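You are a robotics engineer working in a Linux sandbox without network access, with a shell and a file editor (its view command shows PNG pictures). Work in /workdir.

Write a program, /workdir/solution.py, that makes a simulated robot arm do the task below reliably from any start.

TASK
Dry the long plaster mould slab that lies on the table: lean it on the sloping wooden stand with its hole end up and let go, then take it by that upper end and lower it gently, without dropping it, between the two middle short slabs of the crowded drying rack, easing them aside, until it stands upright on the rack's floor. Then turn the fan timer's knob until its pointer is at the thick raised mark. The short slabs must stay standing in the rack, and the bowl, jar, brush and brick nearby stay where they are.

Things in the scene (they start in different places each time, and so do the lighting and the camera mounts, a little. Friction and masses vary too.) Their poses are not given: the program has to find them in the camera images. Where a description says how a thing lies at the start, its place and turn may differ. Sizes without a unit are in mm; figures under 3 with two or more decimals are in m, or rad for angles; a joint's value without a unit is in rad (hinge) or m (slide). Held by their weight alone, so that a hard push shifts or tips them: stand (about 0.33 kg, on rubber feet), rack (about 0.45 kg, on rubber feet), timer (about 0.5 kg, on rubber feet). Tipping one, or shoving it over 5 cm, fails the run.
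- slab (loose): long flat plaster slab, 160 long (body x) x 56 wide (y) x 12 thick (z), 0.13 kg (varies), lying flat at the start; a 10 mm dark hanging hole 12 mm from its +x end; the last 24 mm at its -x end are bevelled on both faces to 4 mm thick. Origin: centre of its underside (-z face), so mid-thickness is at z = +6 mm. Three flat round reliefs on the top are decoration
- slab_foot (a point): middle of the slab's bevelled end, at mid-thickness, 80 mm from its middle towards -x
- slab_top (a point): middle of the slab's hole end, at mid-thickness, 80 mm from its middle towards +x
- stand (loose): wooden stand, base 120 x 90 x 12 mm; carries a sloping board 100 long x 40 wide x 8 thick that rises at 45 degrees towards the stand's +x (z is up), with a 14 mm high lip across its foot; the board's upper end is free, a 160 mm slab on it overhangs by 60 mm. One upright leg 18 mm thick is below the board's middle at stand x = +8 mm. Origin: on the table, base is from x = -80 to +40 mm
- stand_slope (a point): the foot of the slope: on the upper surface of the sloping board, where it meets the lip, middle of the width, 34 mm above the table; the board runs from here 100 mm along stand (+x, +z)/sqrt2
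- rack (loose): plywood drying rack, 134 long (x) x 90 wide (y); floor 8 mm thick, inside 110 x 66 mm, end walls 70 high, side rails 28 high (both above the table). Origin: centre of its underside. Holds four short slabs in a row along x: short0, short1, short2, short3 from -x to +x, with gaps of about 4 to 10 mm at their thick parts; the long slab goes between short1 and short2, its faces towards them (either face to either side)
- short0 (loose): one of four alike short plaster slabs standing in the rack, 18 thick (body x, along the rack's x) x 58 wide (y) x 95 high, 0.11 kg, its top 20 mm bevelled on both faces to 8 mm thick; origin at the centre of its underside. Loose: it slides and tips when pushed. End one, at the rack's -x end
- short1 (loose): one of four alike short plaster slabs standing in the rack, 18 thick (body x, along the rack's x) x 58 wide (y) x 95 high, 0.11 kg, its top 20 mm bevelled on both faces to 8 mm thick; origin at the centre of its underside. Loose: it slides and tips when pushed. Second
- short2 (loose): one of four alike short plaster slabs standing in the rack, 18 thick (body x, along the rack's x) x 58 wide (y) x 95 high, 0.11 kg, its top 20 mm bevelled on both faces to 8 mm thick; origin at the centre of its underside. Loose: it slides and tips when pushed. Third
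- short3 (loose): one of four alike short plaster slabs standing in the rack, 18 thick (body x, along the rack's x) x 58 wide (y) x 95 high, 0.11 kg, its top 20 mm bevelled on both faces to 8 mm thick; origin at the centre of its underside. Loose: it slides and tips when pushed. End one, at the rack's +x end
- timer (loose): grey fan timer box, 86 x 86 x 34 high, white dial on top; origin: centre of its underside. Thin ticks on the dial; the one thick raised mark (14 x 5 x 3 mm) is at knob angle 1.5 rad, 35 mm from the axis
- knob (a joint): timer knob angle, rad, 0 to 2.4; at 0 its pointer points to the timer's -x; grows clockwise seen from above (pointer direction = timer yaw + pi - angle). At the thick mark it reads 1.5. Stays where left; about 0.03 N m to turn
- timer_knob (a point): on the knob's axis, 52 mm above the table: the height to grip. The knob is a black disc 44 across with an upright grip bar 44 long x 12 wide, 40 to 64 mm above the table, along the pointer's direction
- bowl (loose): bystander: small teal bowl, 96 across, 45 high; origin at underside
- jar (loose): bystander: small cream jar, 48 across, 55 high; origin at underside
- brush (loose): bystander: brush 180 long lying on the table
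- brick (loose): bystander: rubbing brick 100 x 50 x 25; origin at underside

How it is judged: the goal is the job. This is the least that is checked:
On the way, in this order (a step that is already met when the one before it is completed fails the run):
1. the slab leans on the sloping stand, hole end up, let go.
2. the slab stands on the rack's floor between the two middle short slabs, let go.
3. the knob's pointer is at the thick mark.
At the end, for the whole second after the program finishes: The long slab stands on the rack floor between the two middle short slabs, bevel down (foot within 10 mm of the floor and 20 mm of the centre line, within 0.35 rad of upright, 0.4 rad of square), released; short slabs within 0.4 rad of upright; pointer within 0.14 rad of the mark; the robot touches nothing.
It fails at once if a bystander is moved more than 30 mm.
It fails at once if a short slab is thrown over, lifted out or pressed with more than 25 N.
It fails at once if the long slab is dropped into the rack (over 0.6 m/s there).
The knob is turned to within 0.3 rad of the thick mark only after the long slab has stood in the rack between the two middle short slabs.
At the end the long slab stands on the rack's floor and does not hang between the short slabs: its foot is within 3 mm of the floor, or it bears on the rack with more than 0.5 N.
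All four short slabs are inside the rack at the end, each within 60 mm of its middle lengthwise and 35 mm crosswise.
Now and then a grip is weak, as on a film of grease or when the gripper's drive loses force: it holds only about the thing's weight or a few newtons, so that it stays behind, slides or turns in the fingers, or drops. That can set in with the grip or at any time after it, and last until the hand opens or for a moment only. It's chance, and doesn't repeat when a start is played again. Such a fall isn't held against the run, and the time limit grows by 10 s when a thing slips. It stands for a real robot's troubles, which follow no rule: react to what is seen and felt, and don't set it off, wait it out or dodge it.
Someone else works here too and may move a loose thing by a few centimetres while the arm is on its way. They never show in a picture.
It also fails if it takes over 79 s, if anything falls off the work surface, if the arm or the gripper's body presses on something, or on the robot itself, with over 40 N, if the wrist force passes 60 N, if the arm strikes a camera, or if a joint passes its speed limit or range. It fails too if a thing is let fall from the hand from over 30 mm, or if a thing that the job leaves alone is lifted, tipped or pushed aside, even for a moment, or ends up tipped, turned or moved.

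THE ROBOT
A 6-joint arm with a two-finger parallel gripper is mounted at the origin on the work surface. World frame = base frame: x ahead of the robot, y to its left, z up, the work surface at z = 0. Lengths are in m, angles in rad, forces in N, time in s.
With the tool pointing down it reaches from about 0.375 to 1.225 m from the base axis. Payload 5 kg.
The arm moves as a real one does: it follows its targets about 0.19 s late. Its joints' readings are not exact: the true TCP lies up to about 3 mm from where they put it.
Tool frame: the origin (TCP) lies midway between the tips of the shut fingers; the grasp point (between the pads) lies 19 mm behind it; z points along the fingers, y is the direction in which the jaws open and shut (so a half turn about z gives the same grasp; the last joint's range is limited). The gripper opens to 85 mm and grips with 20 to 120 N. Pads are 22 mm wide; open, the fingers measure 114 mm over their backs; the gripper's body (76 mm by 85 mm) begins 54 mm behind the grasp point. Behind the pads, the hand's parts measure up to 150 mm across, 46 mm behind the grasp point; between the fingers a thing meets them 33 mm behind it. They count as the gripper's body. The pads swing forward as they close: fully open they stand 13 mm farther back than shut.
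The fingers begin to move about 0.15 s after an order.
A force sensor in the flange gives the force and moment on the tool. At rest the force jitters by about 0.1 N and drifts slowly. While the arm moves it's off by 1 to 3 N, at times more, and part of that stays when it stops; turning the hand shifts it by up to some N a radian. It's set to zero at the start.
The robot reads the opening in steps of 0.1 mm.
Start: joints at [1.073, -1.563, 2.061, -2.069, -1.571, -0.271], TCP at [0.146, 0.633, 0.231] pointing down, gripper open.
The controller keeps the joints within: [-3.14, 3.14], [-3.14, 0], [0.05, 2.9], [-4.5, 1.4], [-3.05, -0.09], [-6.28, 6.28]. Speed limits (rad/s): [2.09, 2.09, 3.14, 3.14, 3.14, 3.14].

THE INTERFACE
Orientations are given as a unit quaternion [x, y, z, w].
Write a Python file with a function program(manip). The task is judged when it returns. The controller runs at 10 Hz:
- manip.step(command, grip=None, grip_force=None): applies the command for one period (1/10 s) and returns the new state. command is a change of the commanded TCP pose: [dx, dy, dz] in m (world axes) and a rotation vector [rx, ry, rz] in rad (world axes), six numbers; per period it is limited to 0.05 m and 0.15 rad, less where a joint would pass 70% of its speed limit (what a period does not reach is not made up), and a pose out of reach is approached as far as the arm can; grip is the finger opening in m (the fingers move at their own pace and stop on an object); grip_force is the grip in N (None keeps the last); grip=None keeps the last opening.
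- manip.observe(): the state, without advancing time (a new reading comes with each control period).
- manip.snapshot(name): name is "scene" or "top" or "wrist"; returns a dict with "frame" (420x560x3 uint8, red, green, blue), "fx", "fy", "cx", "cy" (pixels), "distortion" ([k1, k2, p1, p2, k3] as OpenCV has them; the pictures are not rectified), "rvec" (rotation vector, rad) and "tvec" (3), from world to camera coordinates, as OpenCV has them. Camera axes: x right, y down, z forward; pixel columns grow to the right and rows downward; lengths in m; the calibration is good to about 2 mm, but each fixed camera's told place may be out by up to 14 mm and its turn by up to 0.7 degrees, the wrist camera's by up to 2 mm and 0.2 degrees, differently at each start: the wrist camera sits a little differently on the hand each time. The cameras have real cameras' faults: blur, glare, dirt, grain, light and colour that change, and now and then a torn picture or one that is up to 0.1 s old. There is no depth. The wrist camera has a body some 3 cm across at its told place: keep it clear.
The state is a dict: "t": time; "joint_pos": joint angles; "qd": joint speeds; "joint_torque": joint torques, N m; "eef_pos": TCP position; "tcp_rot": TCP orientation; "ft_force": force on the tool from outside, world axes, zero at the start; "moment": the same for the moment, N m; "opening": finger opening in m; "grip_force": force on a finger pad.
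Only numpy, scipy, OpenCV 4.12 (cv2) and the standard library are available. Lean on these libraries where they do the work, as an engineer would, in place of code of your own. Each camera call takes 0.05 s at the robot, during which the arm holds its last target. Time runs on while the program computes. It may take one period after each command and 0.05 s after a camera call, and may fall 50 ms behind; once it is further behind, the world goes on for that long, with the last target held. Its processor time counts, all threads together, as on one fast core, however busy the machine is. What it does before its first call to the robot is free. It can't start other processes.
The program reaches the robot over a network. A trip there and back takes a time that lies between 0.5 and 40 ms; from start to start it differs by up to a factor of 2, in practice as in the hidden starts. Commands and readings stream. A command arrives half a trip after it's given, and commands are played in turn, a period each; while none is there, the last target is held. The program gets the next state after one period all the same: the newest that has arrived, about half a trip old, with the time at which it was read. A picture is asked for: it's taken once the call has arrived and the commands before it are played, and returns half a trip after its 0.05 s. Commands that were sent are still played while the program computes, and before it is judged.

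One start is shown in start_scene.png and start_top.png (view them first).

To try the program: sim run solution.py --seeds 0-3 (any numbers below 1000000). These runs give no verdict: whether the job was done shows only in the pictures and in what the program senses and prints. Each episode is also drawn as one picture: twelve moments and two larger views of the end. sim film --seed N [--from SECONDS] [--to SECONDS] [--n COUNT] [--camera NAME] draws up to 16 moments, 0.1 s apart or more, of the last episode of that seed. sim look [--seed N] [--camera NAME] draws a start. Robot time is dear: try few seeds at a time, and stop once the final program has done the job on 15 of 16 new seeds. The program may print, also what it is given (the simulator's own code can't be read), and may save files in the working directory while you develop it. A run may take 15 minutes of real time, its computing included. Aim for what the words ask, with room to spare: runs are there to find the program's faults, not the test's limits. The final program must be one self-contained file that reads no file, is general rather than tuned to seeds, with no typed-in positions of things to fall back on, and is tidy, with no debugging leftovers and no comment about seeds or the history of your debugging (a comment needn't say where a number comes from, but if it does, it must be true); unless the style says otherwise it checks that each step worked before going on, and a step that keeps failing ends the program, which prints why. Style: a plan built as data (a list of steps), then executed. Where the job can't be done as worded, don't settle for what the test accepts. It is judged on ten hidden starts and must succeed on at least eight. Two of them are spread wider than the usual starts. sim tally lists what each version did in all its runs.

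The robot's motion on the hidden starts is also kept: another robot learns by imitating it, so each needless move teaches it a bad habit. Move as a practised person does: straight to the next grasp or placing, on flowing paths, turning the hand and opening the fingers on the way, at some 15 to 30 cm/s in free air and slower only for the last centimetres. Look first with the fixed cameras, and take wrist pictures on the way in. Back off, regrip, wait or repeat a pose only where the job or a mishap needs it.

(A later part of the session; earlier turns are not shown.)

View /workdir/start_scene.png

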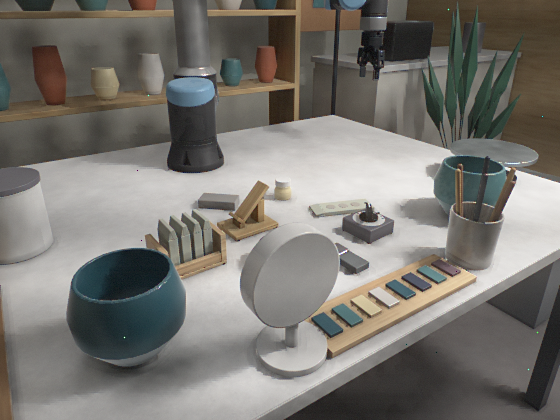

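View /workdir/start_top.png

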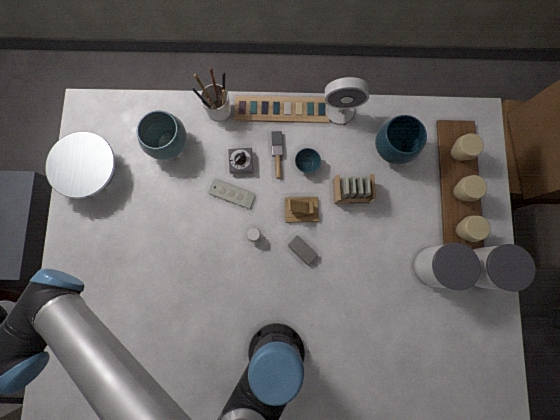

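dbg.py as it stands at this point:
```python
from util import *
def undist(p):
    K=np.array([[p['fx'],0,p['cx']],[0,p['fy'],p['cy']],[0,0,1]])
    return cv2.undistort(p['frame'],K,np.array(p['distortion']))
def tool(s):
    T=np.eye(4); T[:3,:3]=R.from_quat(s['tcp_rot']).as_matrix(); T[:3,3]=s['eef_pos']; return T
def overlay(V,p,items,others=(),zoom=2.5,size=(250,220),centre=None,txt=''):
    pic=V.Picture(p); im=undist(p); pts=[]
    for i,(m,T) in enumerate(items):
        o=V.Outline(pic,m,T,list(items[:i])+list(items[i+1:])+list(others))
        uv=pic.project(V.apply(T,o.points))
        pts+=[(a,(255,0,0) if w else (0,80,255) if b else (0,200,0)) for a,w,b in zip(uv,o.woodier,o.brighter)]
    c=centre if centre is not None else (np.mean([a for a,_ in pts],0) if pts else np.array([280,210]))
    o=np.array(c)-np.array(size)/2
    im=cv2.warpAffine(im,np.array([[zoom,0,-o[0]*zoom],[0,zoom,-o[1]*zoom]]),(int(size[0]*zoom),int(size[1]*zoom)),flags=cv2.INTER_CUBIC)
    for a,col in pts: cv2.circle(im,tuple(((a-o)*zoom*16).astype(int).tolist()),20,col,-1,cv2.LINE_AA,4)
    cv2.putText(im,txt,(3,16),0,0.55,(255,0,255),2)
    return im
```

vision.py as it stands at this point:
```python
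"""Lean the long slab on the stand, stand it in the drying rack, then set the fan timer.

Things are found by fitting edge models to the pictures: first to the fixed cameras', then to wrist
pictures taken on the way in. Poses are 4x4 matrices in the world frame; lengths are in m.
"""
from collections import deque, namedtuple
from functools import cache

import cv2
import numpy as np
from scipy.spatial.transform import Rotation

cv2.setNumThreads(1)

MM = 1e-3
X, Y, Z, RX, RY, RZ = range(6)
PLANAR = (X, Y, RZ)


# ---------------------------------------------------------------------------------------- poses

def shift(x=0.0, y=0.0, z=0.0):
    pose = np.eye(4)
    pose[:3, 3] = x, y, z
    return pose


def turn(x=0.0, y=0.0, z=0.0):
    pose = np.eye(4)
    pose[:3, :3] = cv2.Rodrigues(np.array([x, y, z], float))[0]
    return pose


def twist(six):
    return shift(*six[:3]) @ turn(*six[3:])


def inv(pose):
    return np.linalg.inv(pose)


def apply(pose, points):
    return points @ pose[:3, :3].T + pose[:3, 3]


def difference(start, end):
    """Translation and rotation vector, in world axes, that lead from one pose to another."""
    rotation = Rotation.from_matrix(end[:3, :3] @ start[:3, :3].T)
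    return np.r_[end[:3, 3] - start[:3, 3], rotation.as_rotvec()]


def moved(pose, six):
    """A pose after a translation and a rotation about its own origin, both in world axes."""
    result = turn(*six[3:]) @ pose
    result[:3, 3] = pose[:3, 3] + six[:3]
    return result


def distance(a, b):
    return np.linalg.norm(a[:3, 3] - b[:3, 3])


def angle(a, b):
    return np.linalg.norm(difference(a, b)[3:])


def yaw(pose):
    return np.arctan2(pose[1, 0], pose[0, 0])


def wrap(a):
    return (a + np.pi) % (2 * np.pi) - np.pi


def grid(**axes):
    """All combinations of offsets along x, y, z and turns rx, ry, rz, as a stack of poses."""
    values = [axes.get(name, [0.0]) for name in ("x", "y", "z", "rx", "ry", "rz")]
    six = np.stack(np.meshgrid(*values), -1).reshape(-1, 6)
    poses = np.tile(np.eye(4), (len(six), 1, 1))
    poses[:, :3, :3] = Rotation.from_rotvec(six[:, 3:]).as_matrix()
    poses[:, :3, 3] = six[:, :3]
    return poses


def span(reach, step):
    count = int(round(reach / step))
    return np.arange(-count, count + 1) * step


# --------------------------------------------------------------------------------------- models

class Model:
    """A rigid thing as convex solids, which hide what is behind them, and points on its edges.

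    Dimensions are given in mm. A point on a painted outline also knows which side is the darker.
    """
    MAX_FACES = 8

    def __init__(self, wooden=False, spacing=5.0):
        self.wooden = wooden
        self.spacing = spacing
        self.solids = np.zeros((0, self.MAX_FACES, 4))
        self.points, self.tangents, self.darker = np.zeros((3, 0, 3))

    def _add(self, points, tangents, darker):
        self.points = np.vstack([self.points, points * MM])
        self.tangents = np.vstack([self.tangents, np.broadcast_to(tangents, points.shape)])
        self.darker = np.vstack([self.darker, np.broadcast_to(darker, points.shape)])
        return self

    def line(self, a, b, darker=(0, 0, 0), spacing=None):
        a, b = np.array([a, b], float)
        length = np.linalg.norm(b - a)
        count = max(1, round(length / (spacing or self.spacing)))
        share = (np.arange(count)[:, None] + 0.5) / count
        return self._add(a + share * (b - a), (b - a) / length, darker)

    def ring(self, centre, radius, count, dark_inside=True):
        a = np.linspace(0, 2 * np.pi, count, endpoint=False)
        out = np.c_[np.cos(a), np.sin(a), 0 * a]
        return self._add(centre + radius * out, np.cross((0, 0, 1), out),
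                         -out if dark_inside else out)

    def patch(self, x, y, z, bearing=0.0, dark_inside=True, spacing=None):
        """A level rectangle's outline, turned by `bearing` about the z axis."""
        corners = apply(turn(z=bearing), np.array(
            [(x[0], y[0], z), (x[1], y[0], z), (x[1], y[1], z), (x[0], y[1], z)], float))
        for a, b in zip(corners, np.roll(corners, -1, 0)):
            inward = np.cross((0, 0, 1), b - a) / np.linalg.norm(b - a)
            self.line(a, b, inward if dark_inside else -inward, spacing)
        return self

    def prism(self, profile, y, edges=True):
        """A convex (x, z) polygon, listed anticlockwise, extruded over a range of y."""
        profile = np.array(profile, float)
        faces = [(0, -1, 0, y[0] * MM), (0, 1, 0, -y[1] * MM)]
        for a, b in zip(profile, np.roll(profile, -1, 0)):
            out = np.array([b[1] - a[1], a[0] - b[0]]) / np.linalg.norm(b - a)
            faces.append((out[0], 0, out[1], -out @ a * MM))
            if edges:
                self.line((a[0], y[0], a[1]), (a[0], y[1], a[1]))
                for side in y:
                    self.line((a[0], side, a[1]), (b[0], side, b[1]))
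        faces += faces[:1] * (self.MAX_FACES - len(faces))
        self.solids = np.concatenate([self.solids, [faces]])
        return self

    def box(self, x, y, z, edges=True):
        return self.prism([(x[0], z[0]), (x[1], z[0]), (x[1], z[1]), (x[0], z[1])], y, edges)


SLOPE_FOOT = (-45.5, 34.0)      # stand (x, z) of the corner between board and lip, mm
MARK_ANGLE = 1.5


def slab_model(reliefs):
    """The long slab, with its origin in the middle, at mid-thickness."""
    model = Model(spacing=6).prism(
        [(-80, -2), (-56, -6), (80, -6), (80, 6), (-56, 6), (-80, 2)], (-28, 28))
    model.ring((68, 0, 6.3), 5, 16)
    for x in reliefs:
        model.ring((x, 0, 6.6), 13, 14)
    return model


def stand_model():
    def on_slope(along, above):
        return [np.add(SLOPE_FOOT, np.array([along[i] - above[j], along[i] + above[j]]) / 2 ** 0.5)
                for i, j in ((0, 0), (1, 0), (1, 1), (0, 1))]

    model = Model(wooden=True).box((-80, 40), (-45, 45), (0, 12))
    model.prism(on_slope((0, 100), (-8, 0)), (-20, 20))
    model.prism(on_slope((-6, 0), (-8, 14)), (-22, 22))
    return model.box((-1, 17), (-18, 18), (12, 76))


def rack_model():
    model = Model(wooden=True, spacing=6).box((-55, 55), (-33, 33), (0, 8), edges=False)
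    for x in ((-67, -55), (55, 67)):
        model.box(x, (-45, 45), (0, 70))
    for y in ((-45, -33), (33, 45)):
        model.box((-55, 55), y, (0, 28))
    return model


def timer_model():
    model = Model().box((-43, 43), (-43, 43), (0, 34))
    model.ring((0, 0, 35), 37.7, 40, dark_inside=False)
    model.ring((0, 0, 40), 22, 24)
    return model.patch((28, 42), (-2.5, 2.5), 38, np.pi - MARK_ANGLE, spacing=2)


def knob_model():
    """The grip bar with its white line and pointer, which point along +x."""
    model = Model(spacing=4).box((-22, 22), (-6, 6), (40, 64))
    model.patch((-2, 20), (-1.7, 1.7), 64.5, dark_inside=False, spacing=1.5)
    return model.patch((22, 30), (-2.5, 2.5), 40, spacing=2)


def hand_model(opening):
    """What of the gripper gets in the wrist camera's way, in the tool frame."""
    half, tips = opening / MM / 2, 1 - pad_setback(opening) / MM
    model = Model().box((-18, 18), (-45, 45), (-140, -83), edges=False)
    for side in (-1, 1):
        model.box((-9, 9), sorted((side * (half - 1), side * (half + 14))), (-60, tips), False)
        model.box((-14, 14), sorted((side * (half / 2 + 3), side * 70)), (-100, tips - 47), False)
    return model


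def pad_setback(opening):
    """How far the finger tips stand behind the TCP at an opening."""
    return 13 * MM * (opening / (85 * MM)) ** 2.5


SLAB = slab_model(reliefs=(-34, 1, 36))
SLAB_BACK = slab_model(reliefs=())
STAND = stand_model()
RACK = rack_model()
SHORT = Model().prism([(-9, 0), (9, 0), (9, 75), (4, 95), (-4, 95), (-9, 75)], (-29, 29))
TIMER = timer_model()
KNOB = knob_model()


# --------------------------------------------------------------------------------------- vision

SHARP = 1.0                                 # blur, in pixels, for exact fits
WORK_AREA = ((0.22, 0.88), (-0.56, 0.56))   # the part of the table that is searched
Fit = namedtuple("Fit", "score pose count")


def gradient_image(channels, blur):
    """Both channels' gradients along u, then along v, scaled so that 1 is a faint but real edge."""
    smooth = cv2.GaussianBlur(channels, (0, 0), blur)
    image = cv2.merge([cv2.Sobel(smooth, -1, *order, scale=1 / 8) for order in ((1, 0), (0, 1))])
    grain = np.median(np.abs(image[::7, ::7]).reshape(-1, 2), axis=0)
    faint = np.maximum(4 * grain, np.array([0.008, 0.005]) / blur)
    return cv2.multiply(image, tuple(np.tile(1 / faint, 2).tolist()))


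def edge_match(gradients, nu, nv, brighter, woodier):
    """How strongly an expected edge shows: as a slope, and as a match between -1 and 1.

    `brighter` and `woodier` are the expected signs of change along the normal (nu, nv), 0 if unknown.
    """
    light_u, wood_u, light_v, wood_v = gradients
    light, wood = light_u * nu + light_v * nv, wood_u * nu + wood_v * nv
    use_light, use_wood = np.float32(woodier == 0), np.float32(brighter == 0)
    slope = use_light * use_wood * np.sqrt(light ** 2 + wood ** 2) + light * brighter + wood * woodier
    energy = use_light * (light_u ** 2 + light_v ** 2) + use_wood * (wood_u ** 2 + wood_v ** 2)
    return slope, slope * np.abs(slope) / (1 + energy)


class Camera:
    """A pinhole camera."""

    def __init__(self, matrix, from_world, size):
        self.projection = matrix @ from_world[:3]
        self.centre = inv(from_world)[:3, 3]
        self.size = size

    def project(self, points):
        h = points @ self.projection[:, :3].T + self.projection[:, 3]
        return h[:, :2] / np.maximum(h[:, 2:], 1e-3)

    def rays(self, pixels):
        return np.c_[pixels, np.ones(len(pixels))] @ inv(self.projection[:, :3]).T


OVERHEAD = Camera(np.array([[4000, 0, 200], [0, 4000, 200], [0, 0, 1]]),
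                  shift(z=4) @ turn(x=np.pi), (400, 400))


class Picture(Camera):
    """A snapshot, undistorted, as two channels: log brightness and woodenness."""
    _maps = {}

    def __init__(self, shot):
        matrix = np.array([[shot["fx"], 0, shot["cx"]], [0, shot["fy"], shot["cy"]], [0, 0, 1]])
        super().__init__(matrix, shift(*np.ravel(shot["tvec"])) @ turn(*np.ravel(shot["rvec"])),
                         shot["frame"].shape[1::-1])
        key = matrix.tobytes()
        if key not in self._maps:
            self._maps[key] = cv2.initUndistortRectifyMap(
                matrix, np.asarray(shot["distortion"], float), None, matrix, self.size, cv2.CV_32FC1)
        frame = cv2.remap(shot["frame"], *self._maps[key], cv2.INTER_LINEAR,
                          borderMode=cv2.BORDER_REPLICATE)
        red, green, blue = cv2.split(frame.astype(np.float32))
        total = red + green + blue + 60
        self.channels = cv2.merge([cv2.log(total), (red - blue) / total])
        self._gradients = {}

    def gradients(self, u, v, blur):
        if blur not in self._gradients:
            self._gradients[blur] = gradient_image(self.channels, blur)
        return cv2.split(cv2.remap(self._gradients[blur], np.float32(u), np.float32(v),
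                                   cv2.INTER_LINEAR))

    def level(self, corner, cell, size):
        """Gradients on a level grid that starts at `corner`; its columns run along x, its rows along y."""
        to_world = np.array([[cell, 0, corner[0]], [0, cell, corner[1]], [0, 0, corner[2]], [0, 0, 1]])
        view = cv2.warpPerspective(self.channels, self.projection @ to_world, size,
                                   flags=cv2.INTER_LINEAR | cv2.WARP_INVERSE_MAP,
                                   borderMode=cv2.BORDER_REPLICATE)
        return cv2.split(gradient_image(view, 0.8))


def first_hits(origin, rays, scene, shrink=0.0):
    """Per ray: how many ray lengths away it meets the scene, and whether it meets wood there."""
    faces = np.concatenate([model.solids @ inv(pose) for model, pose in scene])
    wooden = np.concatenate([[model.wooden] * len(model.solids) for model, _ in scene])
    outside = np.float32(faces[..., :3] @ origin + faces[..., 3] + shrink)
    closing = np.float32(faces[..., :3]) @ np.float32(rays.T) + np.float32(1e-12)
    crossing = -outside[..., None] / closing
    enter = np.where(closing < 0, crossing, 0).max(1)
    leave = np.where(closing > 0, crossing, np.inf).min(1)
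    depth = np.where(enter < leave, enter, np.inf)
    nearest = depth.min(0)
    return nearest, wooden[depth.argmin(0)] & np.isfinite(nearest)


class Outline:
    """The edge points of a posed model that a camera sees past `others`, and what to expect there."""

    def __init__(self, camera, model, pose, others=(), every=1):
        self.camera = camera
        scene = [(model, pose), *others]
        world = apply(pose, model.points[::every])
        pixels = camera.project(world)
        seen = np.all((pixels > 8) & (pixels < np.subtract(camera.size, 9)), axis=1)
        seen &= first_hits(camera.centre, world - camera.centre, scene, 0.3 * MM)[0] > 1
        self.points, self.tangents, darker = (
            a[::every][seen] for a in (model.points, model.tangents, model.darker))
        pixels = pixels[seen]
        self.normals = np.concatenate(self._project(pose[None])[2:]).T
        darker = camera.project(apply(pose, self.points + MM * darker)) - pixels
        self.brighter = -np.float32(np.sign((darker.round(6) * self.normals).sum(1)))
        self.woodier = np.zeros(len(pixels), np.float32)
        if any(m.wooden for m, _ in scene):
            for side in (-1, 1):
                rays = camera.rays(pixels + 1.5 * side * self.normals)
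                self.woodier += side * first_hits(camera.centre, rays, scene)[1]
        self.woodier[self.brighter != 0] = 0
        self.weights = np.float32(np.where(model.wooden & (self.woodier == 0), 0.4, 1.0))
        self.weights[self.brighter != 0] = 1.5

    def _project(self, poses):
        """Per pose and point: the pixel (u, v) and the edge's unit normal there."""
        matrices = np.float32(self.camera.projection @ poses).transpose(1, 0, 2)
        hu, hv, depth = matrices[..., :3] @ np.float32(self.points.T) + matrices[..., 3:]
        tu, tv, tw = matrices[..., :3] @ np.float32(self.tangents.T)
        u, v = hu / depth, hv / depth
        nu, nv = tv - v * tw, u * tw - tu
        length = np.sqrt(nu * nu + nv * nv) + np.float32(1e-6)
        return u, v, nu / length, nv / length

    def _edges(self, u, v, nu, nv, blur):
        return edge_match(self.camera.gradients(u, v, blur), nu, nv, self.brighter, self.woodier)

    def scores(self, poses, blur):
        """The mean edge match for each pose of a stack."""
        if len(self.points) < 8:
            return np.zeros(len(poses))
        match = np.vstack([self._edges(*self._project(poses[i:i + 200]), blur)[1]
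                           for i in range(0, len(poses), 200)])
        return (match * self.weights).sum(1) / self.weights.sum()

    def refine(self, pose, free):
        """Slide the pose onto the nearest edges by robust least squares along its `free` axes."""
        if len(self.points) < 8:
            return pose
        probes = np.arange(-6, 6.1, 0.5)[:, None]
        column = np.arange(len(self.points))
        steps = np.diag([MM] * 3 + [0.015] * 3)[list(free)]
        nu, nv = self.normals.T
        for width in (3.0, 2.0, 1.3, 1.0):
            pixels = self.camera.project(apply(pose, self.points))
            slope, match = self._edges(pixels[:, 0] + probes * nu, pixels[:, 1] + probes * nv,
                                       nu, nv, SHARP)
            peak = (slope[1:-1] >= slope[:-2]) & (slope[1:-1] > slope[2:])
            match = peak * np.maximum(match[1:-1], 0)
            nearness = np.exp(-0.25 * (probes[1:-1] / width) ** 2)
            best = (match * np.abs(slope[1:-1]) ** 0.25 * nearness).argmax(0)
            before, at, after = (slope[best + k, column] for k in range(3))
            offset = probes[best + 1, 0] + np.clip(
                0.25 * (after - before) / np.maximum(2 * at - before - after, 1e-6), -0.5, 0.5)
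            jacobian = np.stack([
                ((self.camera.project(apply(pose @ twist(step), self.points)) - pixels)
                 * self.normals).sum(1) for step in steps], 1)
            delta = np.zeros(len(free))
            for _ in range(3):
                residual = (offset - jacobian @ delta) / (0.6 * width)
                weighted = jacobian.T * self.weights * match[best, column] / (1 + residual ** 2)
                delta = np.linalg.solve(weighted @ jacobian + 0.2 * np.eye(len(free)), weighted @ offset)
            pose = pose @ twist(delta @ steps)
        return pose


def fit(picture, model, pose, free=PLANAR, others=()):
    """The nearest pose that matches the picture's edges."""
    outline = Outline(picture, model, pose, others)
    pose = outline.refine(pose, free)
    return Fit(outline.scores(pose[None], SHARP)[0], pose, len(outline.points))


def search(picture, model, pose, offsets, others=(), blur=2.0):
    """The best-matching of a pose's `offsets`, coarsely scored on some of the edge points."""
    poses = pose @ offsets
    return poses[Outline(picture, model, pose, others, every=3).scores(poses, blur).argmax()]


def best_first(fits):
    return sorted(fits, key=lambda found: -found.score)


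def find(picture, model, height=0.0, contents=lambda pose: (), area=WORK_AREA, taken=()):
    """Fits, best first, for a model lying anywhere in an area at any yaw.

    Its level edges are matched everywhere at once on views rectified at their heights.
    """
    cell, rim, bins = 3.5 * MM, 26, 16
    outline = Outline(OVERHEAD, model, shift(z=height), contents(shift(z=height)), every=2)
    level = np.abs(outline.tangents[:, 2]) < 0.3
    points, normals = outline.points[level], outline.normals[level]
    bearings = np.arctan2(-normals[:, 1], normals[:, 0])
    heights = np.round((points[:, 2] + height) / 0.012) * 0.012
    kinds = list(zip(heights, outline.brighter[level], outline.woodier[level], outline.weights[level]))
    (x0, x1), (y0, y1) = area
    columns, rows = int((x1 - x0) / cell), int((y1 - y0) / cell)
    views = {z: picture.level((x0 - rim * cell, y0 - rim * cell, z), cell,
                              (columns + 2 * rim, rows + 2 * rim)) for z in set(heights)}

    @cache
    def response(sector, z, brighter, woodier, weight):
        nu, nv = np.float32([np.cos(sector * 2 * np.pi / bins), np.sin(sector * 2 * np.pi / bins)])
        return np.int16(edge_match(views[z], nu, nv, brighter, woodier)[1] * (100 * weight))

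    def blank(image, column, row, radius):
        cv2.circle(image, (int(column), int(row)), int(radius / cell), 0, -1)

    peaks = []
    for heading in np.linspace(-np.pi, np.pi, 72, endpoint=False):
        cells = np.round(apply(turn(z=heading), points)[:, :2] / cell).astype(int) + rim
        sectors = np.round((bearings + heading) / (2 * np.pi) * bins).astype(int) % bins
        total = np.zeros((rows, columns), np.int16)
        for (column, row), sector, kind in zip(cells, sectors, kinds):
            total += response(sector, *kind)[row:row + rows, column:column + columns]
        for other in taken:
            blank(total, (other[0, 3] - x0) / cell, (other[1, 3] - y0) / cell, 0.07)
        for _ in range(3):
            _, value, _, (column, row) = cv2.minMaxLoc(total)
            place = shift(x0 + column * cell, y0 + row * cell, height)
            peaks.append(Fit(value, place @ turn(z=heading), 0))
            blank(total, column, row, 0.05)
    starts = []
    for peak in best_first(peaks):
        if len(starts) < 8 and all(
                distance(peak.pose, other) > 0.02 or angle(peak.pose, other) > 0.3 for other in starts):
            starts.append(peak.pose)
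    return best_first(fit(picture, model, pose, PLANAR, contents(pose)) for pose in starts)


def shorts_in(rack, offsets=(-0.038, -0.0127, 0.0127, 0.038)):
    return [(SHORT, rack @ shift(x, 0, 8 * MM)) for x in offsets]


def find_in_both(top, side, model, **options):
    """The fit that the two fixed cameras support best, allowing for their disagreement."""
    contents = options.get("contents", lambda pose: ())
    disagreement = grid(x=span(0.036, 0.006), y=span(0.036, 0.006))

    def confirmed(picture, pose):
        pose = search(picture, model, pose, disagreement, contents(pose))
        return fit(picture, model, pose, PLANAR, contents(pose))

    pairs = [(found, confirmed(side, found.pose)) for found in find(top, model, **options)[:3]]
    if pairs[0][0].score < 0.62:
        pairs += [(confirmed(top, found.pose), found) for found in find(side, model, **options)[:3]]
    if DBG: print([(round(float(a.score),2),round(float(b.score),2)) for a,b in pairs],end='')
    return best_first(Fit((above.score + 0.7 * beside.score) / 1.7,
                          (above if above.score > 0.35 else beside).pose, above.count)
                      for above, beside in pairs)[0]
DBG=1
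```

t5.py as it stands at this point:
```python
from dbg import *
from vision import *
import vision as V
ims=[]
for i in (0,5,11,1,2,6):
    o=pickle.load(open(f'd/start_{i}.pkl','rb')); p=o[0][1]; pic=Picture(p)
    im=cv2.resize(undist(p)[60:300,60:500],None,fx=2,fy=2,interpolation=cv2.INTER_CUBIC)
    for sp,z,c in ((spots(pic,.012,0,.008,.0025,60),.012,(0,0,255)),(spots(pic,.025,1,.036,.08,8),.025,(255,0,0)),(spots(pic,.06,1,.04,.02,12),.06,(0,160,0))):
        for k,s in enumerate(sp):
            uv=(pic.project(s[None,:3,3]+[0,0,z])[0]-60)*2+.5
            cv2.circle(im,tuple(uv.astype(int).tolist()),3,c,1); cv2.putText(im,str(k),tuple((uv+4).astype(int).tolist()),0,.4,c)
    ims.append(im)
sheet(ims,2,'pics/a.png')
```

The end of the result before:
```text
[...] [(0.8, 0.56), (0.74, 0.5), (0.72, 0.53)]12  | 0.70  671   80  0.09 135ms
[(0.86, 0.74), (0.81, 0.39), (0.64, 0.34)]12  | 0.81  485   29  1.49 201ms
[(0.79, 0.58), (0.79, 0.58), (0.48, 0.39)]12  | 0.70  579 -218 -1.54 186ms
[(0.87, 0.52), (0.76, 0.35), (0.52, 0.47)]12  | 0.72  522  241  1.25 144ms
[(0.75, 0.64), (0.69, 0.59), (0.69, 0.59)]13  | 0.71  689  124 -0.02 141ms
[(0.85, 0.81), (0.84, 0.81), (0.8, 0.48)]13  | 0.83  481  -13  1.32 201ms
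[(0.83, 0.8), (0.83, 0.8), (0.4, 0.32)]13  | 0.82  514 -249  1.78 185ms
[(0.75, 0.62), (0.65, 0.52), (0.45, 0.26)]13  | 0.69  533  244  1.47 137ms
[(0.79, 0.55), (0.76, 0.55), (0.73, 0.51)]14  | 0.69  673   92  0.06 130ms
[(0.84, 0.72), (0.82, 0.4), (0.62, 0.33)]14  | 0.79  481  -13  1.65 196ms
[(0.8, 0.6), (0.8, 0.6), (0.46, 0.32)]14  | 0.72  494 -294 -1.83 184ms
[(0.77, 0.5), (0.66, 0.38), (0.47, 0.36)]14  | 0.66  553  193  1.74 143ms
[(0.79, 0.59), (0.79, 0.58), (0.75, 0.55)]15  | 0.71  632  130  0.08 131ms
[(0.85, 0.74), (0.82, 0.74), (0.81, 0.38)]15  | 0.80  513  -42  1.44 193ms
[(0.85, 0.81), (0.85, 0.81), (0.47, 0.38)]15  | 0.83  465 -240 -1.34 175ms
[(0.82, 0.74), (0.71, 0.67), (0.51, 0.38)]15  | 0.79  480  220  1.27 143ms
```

```bash
cd /workdir && python3 - <<'E'
s=open('vision.py').read()
s=s[:s.index("def shorts_in(")]
s=s.replace('''        self.centre = inv(from_world)[:3, 3]''','''        self.pose = inv(from_world)
        self.centre = self.pose[:3, 3]''')
s+='''def find_in_both(top, side, model, height=0.0, contents=lambda pose: (), taken=()):
    """The fit that the two fixed cameras support best, allowing for their disagreement."""
    disagreement = grid(x=span(0.036, 0.006), y=span(0.036, 0.006))

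    def confirmed(picture, pose):
        pose = search(picture, model, pose, disagreement, contents(pose))
        return fit(picture, model, pose, PLANAR, contents(pose))

    def candidates(picture):
        return find(picture, model, height, contents, taken=taken)[:3]

    pairs = [(found, confirmed(side, found.pose)) for found in candidates(top)]
    if pairs[0][0].score < 0.62:
        pairs += [(confirmed(top, found.pose), found) for found in candidates(side)]
    return best_first(Fit(np.cbrt(above.score ** 3 + beside.score ** 3),
                          (above if above.score > 0.4 else beside).pose, above.count)
                      for above, beside in pairs)[0]


'''
open('vision.py','w').write(s)
E
cat > task.py <<'E'
# --------------------------------------------------------------------------------------- motion

PERIOD = 0.1
FAST, NEAR, SLOW, TOUCH = 0.28, 0.14, 0.07, 0.03     # m/s
TURN_SPEED = 1.15                                    # rad/s


class Mishap(Exception):
    """A step did not go as planned."""


class Arm:
    """Flowing motion: a lead pose runs along straight legs and the command is its running mean."""
    SMOOTHING = 3

    def __init__(self, manip):
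        self.manip = manip
        self.state = manip.observe()
        self.commanded = self.pose
        self.trail = deque([self.pose] * self.SMOOTHING, self.SMOOTHING)
        self.grip = self.grip_force = None
        self.holding = None

    @property
    def pose(self):
        pose = shift(*self.state["eef_pos"])
        pose[:3, :3] = Rotation.from_quat(self.state["tcp_rot"]).as_matrix()
        return pose

    @property
    def lead(self):
        return self.trail[-1]

    @property
    def force(self):
        return np.array(self.state["ft_force"])

    @property
    def opening(self):
        return self.state["opening"]

    def tick(self, lead=None):
        """One control period. Raises a mishap if the fingers shut on what they were holding."""
        self.trail.append(self.lead if lead is None else lead)
        command = np.mean([difference(self.commanded, pose) for pose in self.trail], axis=0)
        self.commanded = moved(self.commanded, command)
        self.state = self.manip.step(command, self.grip, self.grip_force)
        if self.holding and self.opening < self.holding - 5 * MM:
            self.holding = None
            raise Mishap("the fingers lost their hold")

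    def advance(self, goal, speed):
        """One period towards a goal; True once the lead pose is there."""
        gap = difference(self.lead, goal)
        periods = max(np.linalg.norm(gap[:3]) / speed, np.linalg.norm(gap[3:]) / TURN_SPEED) / PERIOD
        periods = max(1, round(periods))
        self.tick(moved(self.lead, gap / periods))
        return periods == 1

    def move(self, goal, speed, look=None, every=3):
        """Lead the hand to a pose, or to what a function gives as the looks on the way update it.

        It returns while the hand is still moving, so that the next leg joins on.
        """
        for period in count(1):
            if self.advance(goal() if callable(goal) else goal, speed):
                return
            if look and period % every == 0:
                look()

    def settle(self, tolerance=1 * MM):
        """Let the hand catch up, making up for anything that the controller's limits cut off."""
        for _ in range(15):
            before = self.pose
            if distance(before, self.lead) < tolerance and angle(before, self.lead) < 10 * tolerance:
                return
            waiting = distance(self.commanded, self.lead) + angle(self.commanded, self.lead) < 1e-6
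            self.tick()
            if waiting and distance(before, self.pose) + 0.1 * angle(before, self.pose) < 0.15 * MM:
                self.commanded = self.pose

    def halt(self):
        """Stop where the hand is now."""
        self.trail.extend([self.pose] * self.SMOOTHING)

    def feel(self, goal, speed, limit, rest):
        """Move until the force departs from `rest` by `limit`; False if the goal comes first."""
        while True:
            self.advance(goal, speed)
            if np.linalg.norm(self.force - rest) > limit:
                self.halt()
                return True
            if distance(self.pose, goal) < 1 * MM or np.abs(self.state["qd"]).max() < 0.003 and distance(self.commanded, goal) < 1e-6:
                return False

    def close(self, width, force):
        """Grip a thing of a known width."""
        self.grip, self.grip_force = 0.0, force
        for period in range(15):
            before = self.opening
            self.tick()
            if period >= 2 and abs(before - self.opening) < 0.5 * MM and before < width + 4 * MM:
                break
        if abs(self.opening - width) > 4 * MM:
            raise Mishap(f"the fingers closed to {self.opening / MM:.0f} mm, not {width / MM:.0f} mm")
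        self.holding = width

    def release(self, opening):
        """Open the fingers and return as soon as they are clear."""
        clear = min(self.opening + 6 * MM, opening - 2 * MM)
        self.holding, self.grip = None, opening
        for _ in range(10):
            self.tick()
            if self.opening > clear:
                return


# ------------------------------------------------------------------------------------------ job

SLAB_WIDTH, SLAB_THICKNESS, BAR_WIDTH = 56 * MM, 12 * MM, 12 * MM
RACK_FLOOR, SHORT_TOP = 8 * MM, 103 * MM
POINTING_DOWN = turn(x=np.pi)
FOOT = shift(-80 * MM)
LEANING = (shift(SLOPE_FOOT[0] * MM, 0, SLOPE_FOOT[1] * MM) @ turn(y=-np.pi / 4)
           @ shift(80 * MM, 0, 6 * MM))                 # the slab in the stand's frame
UPRIGHT = shift(z=80 * MM) @ turn(y=-np.pi / 2)         # the slab on its foot
EVEN_ROW = [shift(x * MM, 0, RACK_FLOOR) for x in (-38.4, -12.8, 12.8, 38.4)]


def raised(pose, height):
    return shift(z=height) @ pose


def on_table(pose, height=0.0):
    return shift(*pose[:2, 3], height) @ turn(z=yaw(pose))


def nearest(poses, to):
    return min(poses, key=lambda pose: angle(pose, to))


def either_way(pose):
    return pose, pose @ turn(z=np.pi)


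def between(start, end, share, position):
    """A position, with an orientation part of the way from one pose's to another's."""
    pose = turn(*difference(start, end)[3:] * share) @ start
    pose[:3, 3] = position[:3, 3]
    return pose


class Thing:
    """A thing on the table whose pose is kept up to date with wrist pictures."""
    NEARBY = grid(x=span(0.06, 0.005), y=span(0.06, 0.005), rz=span(0.24, 0.12))

    def __init__(self, name, model, height=0.0, contents=lambda pose: (), good=0.6):
        self.name, self.model, self.height, self.contents, self.good = name, model, height, contents, good
        self.pose = None
        self.seen = self.steady = False

    def expect(self, pose):
        self.pose, self.seen, self.steady = pose, False, False

    def update(self, picture, others):
        """Refit the pose; it is steady once two pictures in a row agree."""
        def refit(pose):
            return fit(picture, self.model, pose, (X, Y, Z, RZ), [*others, *self.contents(pose)])

        start = on_table(self.pose, self.height)
        found = refit(start)
        if found.count < 45:
            return False
        if not self.seen or found.score < self.good + 0.15 or distance(found.pose, self.pose) > 4 * MM:
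            start = search(picture, self.model, start, self.NEARBY, [*others, *self.contents(start)], 3.0)
            found = best_first([found, refit(start)])[0]
        found = refit(found.pose)
        good = found.score > self.good and found.count >= 45 and abs(found.pose[2, 3] - self.height) < 0.02
        self.steady = good and self.seen and (
            distance(on_table(found.pose), on_table(self.pose)) < 2.5 * MM
            and abs(found.pose[2, 3] - self.pose[2, 3]) < 5 * MM and angle(found.pose, self.pose) < 0.03)
        if good:
            self.pose, self.seen = found.pose, True
        return good


class Job:
    """What is known of the scene, and the actions and checks that the plan is made of."""

    def __init__(self, manip):
        self.manip = manip
        self.arm = Arm(manip)
        self.mount = inv(self.arm.pose) @ self.picture("wrist").pose
        self.shorts = list(EVEN_ROW)        # in the rack's frame
        self.on_stand = None                # the slab in the stand's frame, while it leans there
        self.in_hand = None                 # the slab in the tool frame, while it is held
        self.knob_angle = 0.0
        self.slab = Thing("slab", SLAB, 6 * MM)
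        self.stand = Thing("stand", STAND, contents=self.stand_load)
        self.rack = Thing("rack", RACK, contents=self.rack_load)
        self.timer = Thing("timer", TIMER, contents=lambda pose: [(KNOB, self.knob(pose))])

    def stand_load(self, stand):
        return [] if self.on_stand is None else [(SLAB, stand @ self.on_stand)]

    def rack_load(self, rack):
        return [(SHORT, rack @ short) for short in self.shorts]

    def knob(self, timer, knob_angle=None):
        return timer @ turn(z=np.pi - (self.knob_angle if knob_angle is None else knob_angle))

    # Looking

    def picture(self, camera):
        return Picture(self.manip.snapshot(camera))

    def wrist_view(self):
        """A wrist picture, the hand's pose in it, and the hand as an obstacle to sight."""
        picture = self.picture("wrist")
        tool = picture.pose @ inv(self.mount)
        return picture, tool, [(hand_model(self.arm.opening), tool)]

    def confirm(self, thing, look):
        """Look again, if need be, until two pictures agree on where a thing is."""
        for _ in range(6):
            look()
            if thing.steady:
                return
            self.arm.tick()
        raise Mishap(f"the {thing.name} is not to be seen where it was")

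    def survey(self):
        top, side = self.picture("top"), self.picture("scene")
        taken = []
        for thing in (self.timer, self.stand, self.rack, self.slab):
            contents = self.rack_load if thing is self.rack else lambda pose: ()
            found = find_in_both(top, side, thing.model, thing.height, contents, taken)
            if found.score < 0.55:
                raise Mishap(f"the fixed cameras do not show the {thing.name}")
            thing.expect(found.pose)
            taken.append(found.pose)
        self.read_knob(top, [])

    def look_at_slab(self):
        picture, _, hand = self.wrist_view()
        self.slab.update(picture, hand)

    def look_at_stand(self):
        picture, tool, hand = self.wrist_view()
        held = fit(picture, self.slab.model, tool @ self.in_hand, (X, Y, Z, RY), hand)
        if held.score > 0.55:
            self.in_hand = inv(tool) @ held.pose
        self.stand.update(picture, hand + [(SLAB, tool @ self.in_hand)])

    def look_at_leaning_slab(self):
        picture, _, hand = self.wrist_view()
        if self.stand.update(picture, hand):
            stand = self.stand.pose
            found = fit(picture, self.slab.model, stand @ self.on_stand, (X, Y, RZ), hand + [(STAND, stand)])
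            if found.score > 0.55:
                self.on_stand = inv(stand) @ found.pose

    def look_at_rack(self):
        picture, tool, hand = self.wrist_view()
        held = fit(picture, self.slab.model, tool @ self.in_hand, (Y, Z, RY), hand)
        hand = hand + [(SLAB, tool @ self.in_hand)]
        if self.rack.update(picture, hand):
            rack = self.rack.pose
            for i in (1, 2):
                others = hand + [(RACK, rack)] + [body for k, body in enumerate(self.rack_load(rack)) if k != i]
                pose = search(picture, SHORT, rack @ EVEN_ROW[i], grid(x=span(0.007, 0.0005)), others, SHARP)
                self.shorts[i] = inv(rack) @ fit(picture, SHORT, pose, (X, Y), others).pose

    def read_knob(self, picture, hand):
        angles = np.arange(-0.1, 2.5, 0.03)
        timer = self.timer.pose
        pose = search(picture, KNOB, self.knob(timer), grid(rz=self.knob_angle - angles), hand, SHARP)
        found = fit(picture, KNOB, pose, (RZ,), hand)
        self.knob_angle = wrap(yaw(timer) + np.pi - yaw(found.pose))
        return found.score

    def look_at_timer(self):
        picture, _, hand = self.wrist_view()
        if self.timer.update(picture, hand):
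            quarters = self.timer.pose @ grid(rz=np.arange(4) * np.pi / 2)
            self.timer.pose = best_first(fit(picture, TIMER, pose, (RZ,), hand) for pose in quarters)[0].pose
            self.read_knob(picture, hand)

    # Actions

    def pick_flat(self):
        """Grip the lying slab across its width, at its centre of mass, and lift it."""
        arm = self.arm

        def grasp(height=0.0):
            tips = 3.5 * MM - pad_setback(SLAB_WIDTH)
            return on_table(self.slab.pose, tips + height) @ shift(4 * MM) @ POINTING_DOWN

        arm.grip = 74 * MM
        arm.move(lambda: grasp(0.12), FAST, self.look_at_slab, every=4)
        arm.move(lambda: grasp(0.05), NEAR, self.look_at_slab, every=2)
        self.confirm(self.slab, self.look_at_slab)
        arm.move(grasp(0.02), NEAR)
        arm.move(grasp(), SLOW)
        arm.settle(2 * MM)
        arm.close(SLAB_WIDTH, 50)
        self.in_hand = inv(arm.pose) @ on_table(self.slab.pose, 6 * MM)
        arm.move(raised(arm.lead, 0.02), NEAR)
        arm.move(raised(arm.lead, 0.07), FAST)

    def lean(self):
        """Carry the slab in from beside the stand, which it would hide otherwise, and lay it on."""
        arm = self.arm
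        side = np.copysign(0.075, (inv(self.stand.pose) @ arm.pose)[1, 3])

        def beside(x):
            return on_table(self.stand.pose) @ shift(x, side, 0.155) @ turn(y=-0.1) @ inv(self.in_hand)

        def laid(height):
            return raised(self.stand.pose @ shift(3 * MM) @ LEANING @ inv(self.in_hand), height)

        arm.move(lambda: beside(0.06), FAST)
        arm.move(lambda: beside(0.01), NEAR, self.look_at_stand, every=2)
        self.confirm(self.stand, self.look_at_stand)
        arm.move(laid(0.025), NEAR)
        arm.move(laid(0.008), SLOW)
        arm.settle(6 * MM)
        if not arm.feel(laid(-0.012), TOUCH, 3.0, arm.force):
            raise Mishap("the slab did not meet the stand")
        arm.release(74 * MM)
        self.in_hand, self.on_stand = None, LEANING
        arm.move(arm.lead @ shift(z=-0.05), NEAR)

    def take_end(self):
        """Swing the hand round to the slab's upper end, grip it by its faces and lift it off."""
        arm = self.arm

        def slab():
            return self.stand.pose @ self.on_stand

        grips = either_way(shift(50 * MM) @ turn(y=-np.pi / 2) @ turn(z=np.pi / 2))
        grip = min(grips, key=lambda g: np.linalg.norm((slab() @ g @ self.mount)[:2, 3]))
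        start = arm.lead
        self.look_at_leaning_slab()
        arm.grip = 42 * MM
        arm.move(between(start, slab() @ grip, 0.65, slab() @ shift(0.11, 0, 0.05)), FAST)
        arm.move(lambda: slab() @ shift(0.07) @ grip, NEAR)
        arm.move(lambda: slab() @ shift(0.045) @ grip, SLOW, self.look_at_leaning_slab, every=2)
        self.confirm(self.stand, self.look_at_leaning_slab)
        arm.move(slab() @ grip, SLOW)
        arm.settle(2 * MM)
        arm.close(SLAB_THICKNESS, 60)
        self.in_hand, self.on_stand = inv(grip), None
        arm.move(raised(arm.lead, 0.02), SLOW)
        arm.move(raised(arm.lead, 0.08), FAST)

    def insert(self):
        """Lower the slab, foot first, between the middle short slabs and let it go."""
        arm = self.arm

        def over_gap(foot_height):
            gap = (self.shorts[1][0, 3] + self.shorts[2][0, 3]) / 2
            feet = either_way(self.rack.pose @ shift(gap, 0, foot_height))
            return nearest([foot @ UPRIGHT @ inv(self.in_hand) for foot in feet], arm.lead)

        arm.move(lambda: over_gap(SHORT_TOP + 0.045), FAST)
        arm.move(lambda: over_gap(SHORT_TOP + 0.015), SLOW, self.look_at_rack, every=2)
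        self.confirm(self.rack, self.look_at_rack)
        arm.move(over_gap(SHORT_TOP + 0.006), SLOW)
        arm.settle(4 * MM)
        rest = arm.force
        if not arm.feel(over_gap(RACK_FLOOR + 0.02), 0.05, 12.0, rest):
            arm.feel(over_gap(RACK_FLOOR - 0.01), 0.02, 12.0, rest)
        arm.tick()
        arm.release(36 * MM)
        self.in_hand = None
        arm.move(raised(arm.lead, 0.06), NEAR)

    def turn_knob(self):
        arm = self.arm

        def on_bar(height=0.0, knob_angle=None):
            bar = self.knob(on_table(self.timer.pose), knob_angle) @ shift(z=45 * MM + height)
            return nearest(either_way(bar @ POINTING_DOWN), arm.lead)

        arm.grip = 36 * MM
        arm.move(raised(on_bar(), 0.12), FAST)
        arm.move(lambda: on_bar(0.045), NEAR, self.look_at_timer, every=2)
        self.confirm(self.timer, self.look_at_timer)
        arm.move(on_bar(0.025), SLOW)
        arm.move(on_bar(), SLOW)
        arm.settle(2 * MM)
        arm.close(BAR_WIDTH, 30)
        arm.move(moved(arm.lead, np.array([0, 0, 0, 0, 0, self.knob_angle - MARK_ANGLE])), SLOW)
        arm.settle(2 * MM)
        arm.release(36 * MM)
        self.knob_angle = MARK_ANGLE
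        arm.move(raised(arm.lead, 0.06), NEAR)
        arm.settle(5 * MM)
        self.look_at_timer()


def program(manip):
    job = Job(manip)
    for act in (job.survey, job.pick_flat, job.lean, job.take_end, job.insert, job.turn_knob):
        print(act.__name__, job.arm.state["t"])
        act()
    print(job.knob_angle)
E
cat > harness.py <<'E'

# ---- development recorder
import pickle as _pk, time as _tm, sys as _sys, traceback as _tb
_program=program; _fit=fit; _LOG=dict(states=[],shots=[],fits=[])
_NAMES={id(v):k for k,v in list(globals().items()) if isinstance(v,Model)}
def fit(picture,model,pose,free=PLANAR,others=()):
    r=_fit(picture,model,pose,free,others)
    _LOG['fits'].append((len(_LOG['shots'])-1,_NAMES[id(model)],float(r.score),r.pose,r.count,free,[(_NAMES.get(id(m)),p) for m,p in others],_sys._getframe(1).f_code.co_name))
    return r
class _M:
    def __init__(s,m): s.m=m
    def observe(s): return s.m.observe()
    def step(s,c,g=None,f=None):
        r=s.m.step(c,g,f); fr=_sys._getframe(1); st=[]
        while fr and fr.f_code.co_name!='program': st.append(fr.f_code.co_name); fr=fr.f_back
        _LOG['states'].append((r,c,g,'/'.join(st[:0:-1]))); return r
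    def snapshot(s,n):
        r=s.m.snapshot(n); _LOG['shots'].append((n,r,s.m.observe())); return r
def program(manip):
    try: _program(_M(manip))
    except Exception: print(_tb.format_exc())
    f='d/r_%d.pkl'%_tm.time_ns(); _pk.dump(_LOG,open(f,'wb')); print('LOG',f)
E
cat > run.sh <<'E'
#!/bin/bash
cd /workdir; cat vision.py task.py > solution.py; cat solution.py harness.py $EXTRA > dev.py
sim run dev.py --seeds $1 > out.txt; grep -v "LOG d/" out.txt
awk '/^seed [0-9]+:/{s=$2; gsub(":","",s)} /LOG d\//{system("mv "$2" d/run_"s".pkl")}' out.txt
E
chmod +x run.sh; sed -i 's/^from functools import cache/from functools import cache\nfrom itertools import count/' vision.py; grep -n "count" vision.py | head -30
```

```text
8:from itertools import count
87:    count = int(round(reach / step))
88:    return np.arange(-count, count + 1) * step
115:        count = max(1, round(length / (spacing or self.spacing)))
116:        share = (np.arange(count)[:, None] + 0.5) / count
119:    def ring(self, centre, radius, count, dark_inside=True):
120:        a = np.linspace(0, 2 * np.pi, count, endpoint=False)
229:Fit = namedtuple("Fit", "score pose count")
479:                          (above if above.score > 0.4 else beside).pose, above.count)
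```

```bash
cd /workdir && sed -i 's/^from itertools import count/import itertools/' vision.py && sed -i 's/in count(1)/in itertools.count(1)/' task.py && ./run.sh 0
cat > show.py <<'E'
import sys
from dbg import *
import solution as V
np.set_printoptions(suppress=True,linewidth=200)
def load(s): return pickle.load(open(f'd/run_{s}.pkl','rb'))
def trace(L,t0=0,t1=999):
    for r,c,g,w in L['states']:
        if t0<=r['t']<=t1: print('%5.2f'%r['t'],(r['eef_pos']*1000).round(1),'F',r['ft_force'].round(1),'op %.1f gf %.0f'%(r['opening']*1000,r['grip_force']),'v %.0f'%(np.linalg.norm(c[:3])*1e3),w)
def finals(L):
    out={}
    for i,n,sc,T,cnt,free,oth,who in L['fits']:
        if L['shots'][i][0]=='wrist' : out.setdefault(i,{}).setdefault(n,[]).append((sc,T,cnt))
    res={}
    for i,d in out.items():
        res[i]=[(n,*x) for n,v in d.items() for x in (v[-2:] if n=='SHORT' else [max(v[-4:],key=lambda a:a[0])] if n=='TIMER' else v[-1:])]
    return res
def fits(L):
    for i,d in finals(L).items():
        s=L['shots'][i][2]; print('%2d %5.2f z%3.0f'%(i,s['t'],s['eef_pos'][2]*1000),' | '.join('%s %.2f n%d %s %.3f'%(n,sc,c,(T[:3,3]*1000).round(1),V.yaw(T) if abs(T[2,0])<.9 else np.arctan2(T[1,1],T[0,1])) for n,sc,T,c in d))
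def pics(L,idx=None,f='pics/a.png'):
    ims=[]
    for i,d in finals(L).items():
        if idx is None or i in idx:
            ims.append(overlay(V,L['shots'][i][1],[(getattr(V,n),T) for n,sc,T,c in d],zoom=1 if idx is None or len(idx)>6 else 1.6,size=(400,380),centre=(280,195),txt='%d t%.1f '%(i,L['shots'][i][2]['t'])+' '.join('%.2f'%x[1] for x in d)))
    sheet(ims,5 if idx is None or len(idx)>6 else 3,f)
if __name__=='__main__':
    L=load(sys.argv[1]); fits(L); pics(L,eval(sys.argv[2]) if len(sys.argv)>2 else None)
E
python3 show.py 0; python3 -c "
from show import *; trace(load(0))"
```

```text
seed 0: stopped at 8.50 s: the force at the wrist passed 60 N (8.5 s, 0.62 s of it while the program computed)
  peaks (forces smoothed over 0.04 s; joint_speed as a share of its limit): {'wrist_N': 63.58, 'joint_speed': 0.36}
  printed:
    survey 0.0
    pick_flat 0.0
    lean 5.2583
seed 0 drawn, picture: /workdir/pics/film_19_0.png
1 run
Traceback (most recent call last):
  File "/workdir/show.py", line 27, in <module>
    L=load(sys.argv[1]); fits(L); pics(L,eval(sys.argv[2]) if len(sys.argv)>2 else None)
  File "/workdir/show.py", line 5, in load
    def load(s): return pickle.load(open(f'd/run_{s}.pkl','rb'))
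                                    ~~~~^^^^^^^^^^^^^^^^^^^^^^^
FileNotFoundError: [Errno 2] No such file or directory: 'd/run_0.pkl'
Traceback (most recent call last):
  File "<string>", line 2, in <module>
    from show import *; trace(load(0))
                              ~~~~^^^
  File "/workdir/show.py", line 5, in load
    def load(s): return pickle.load(open(f'd/run_{s}.pkl','rb'))
                                    ~~~~^^^^^^^^^^^^^^^^^^^^^^^
FileNotFoundError: [Errno 2] No such file or directory: 'd/run_0.pkl'
```

```bash
cd /workdir && sim film --seed 0 --from 5.5 --to 8.5 --n 12 --camera wrist; cp pics/film_19_0.png pics/b.png; ls -t pics | head -3
```

View /workdir/pics/film_19_0.png

```text
picture: /workdir/pics/part_0_0.png
b.png
part_0_0.png
film_19_0.png
```

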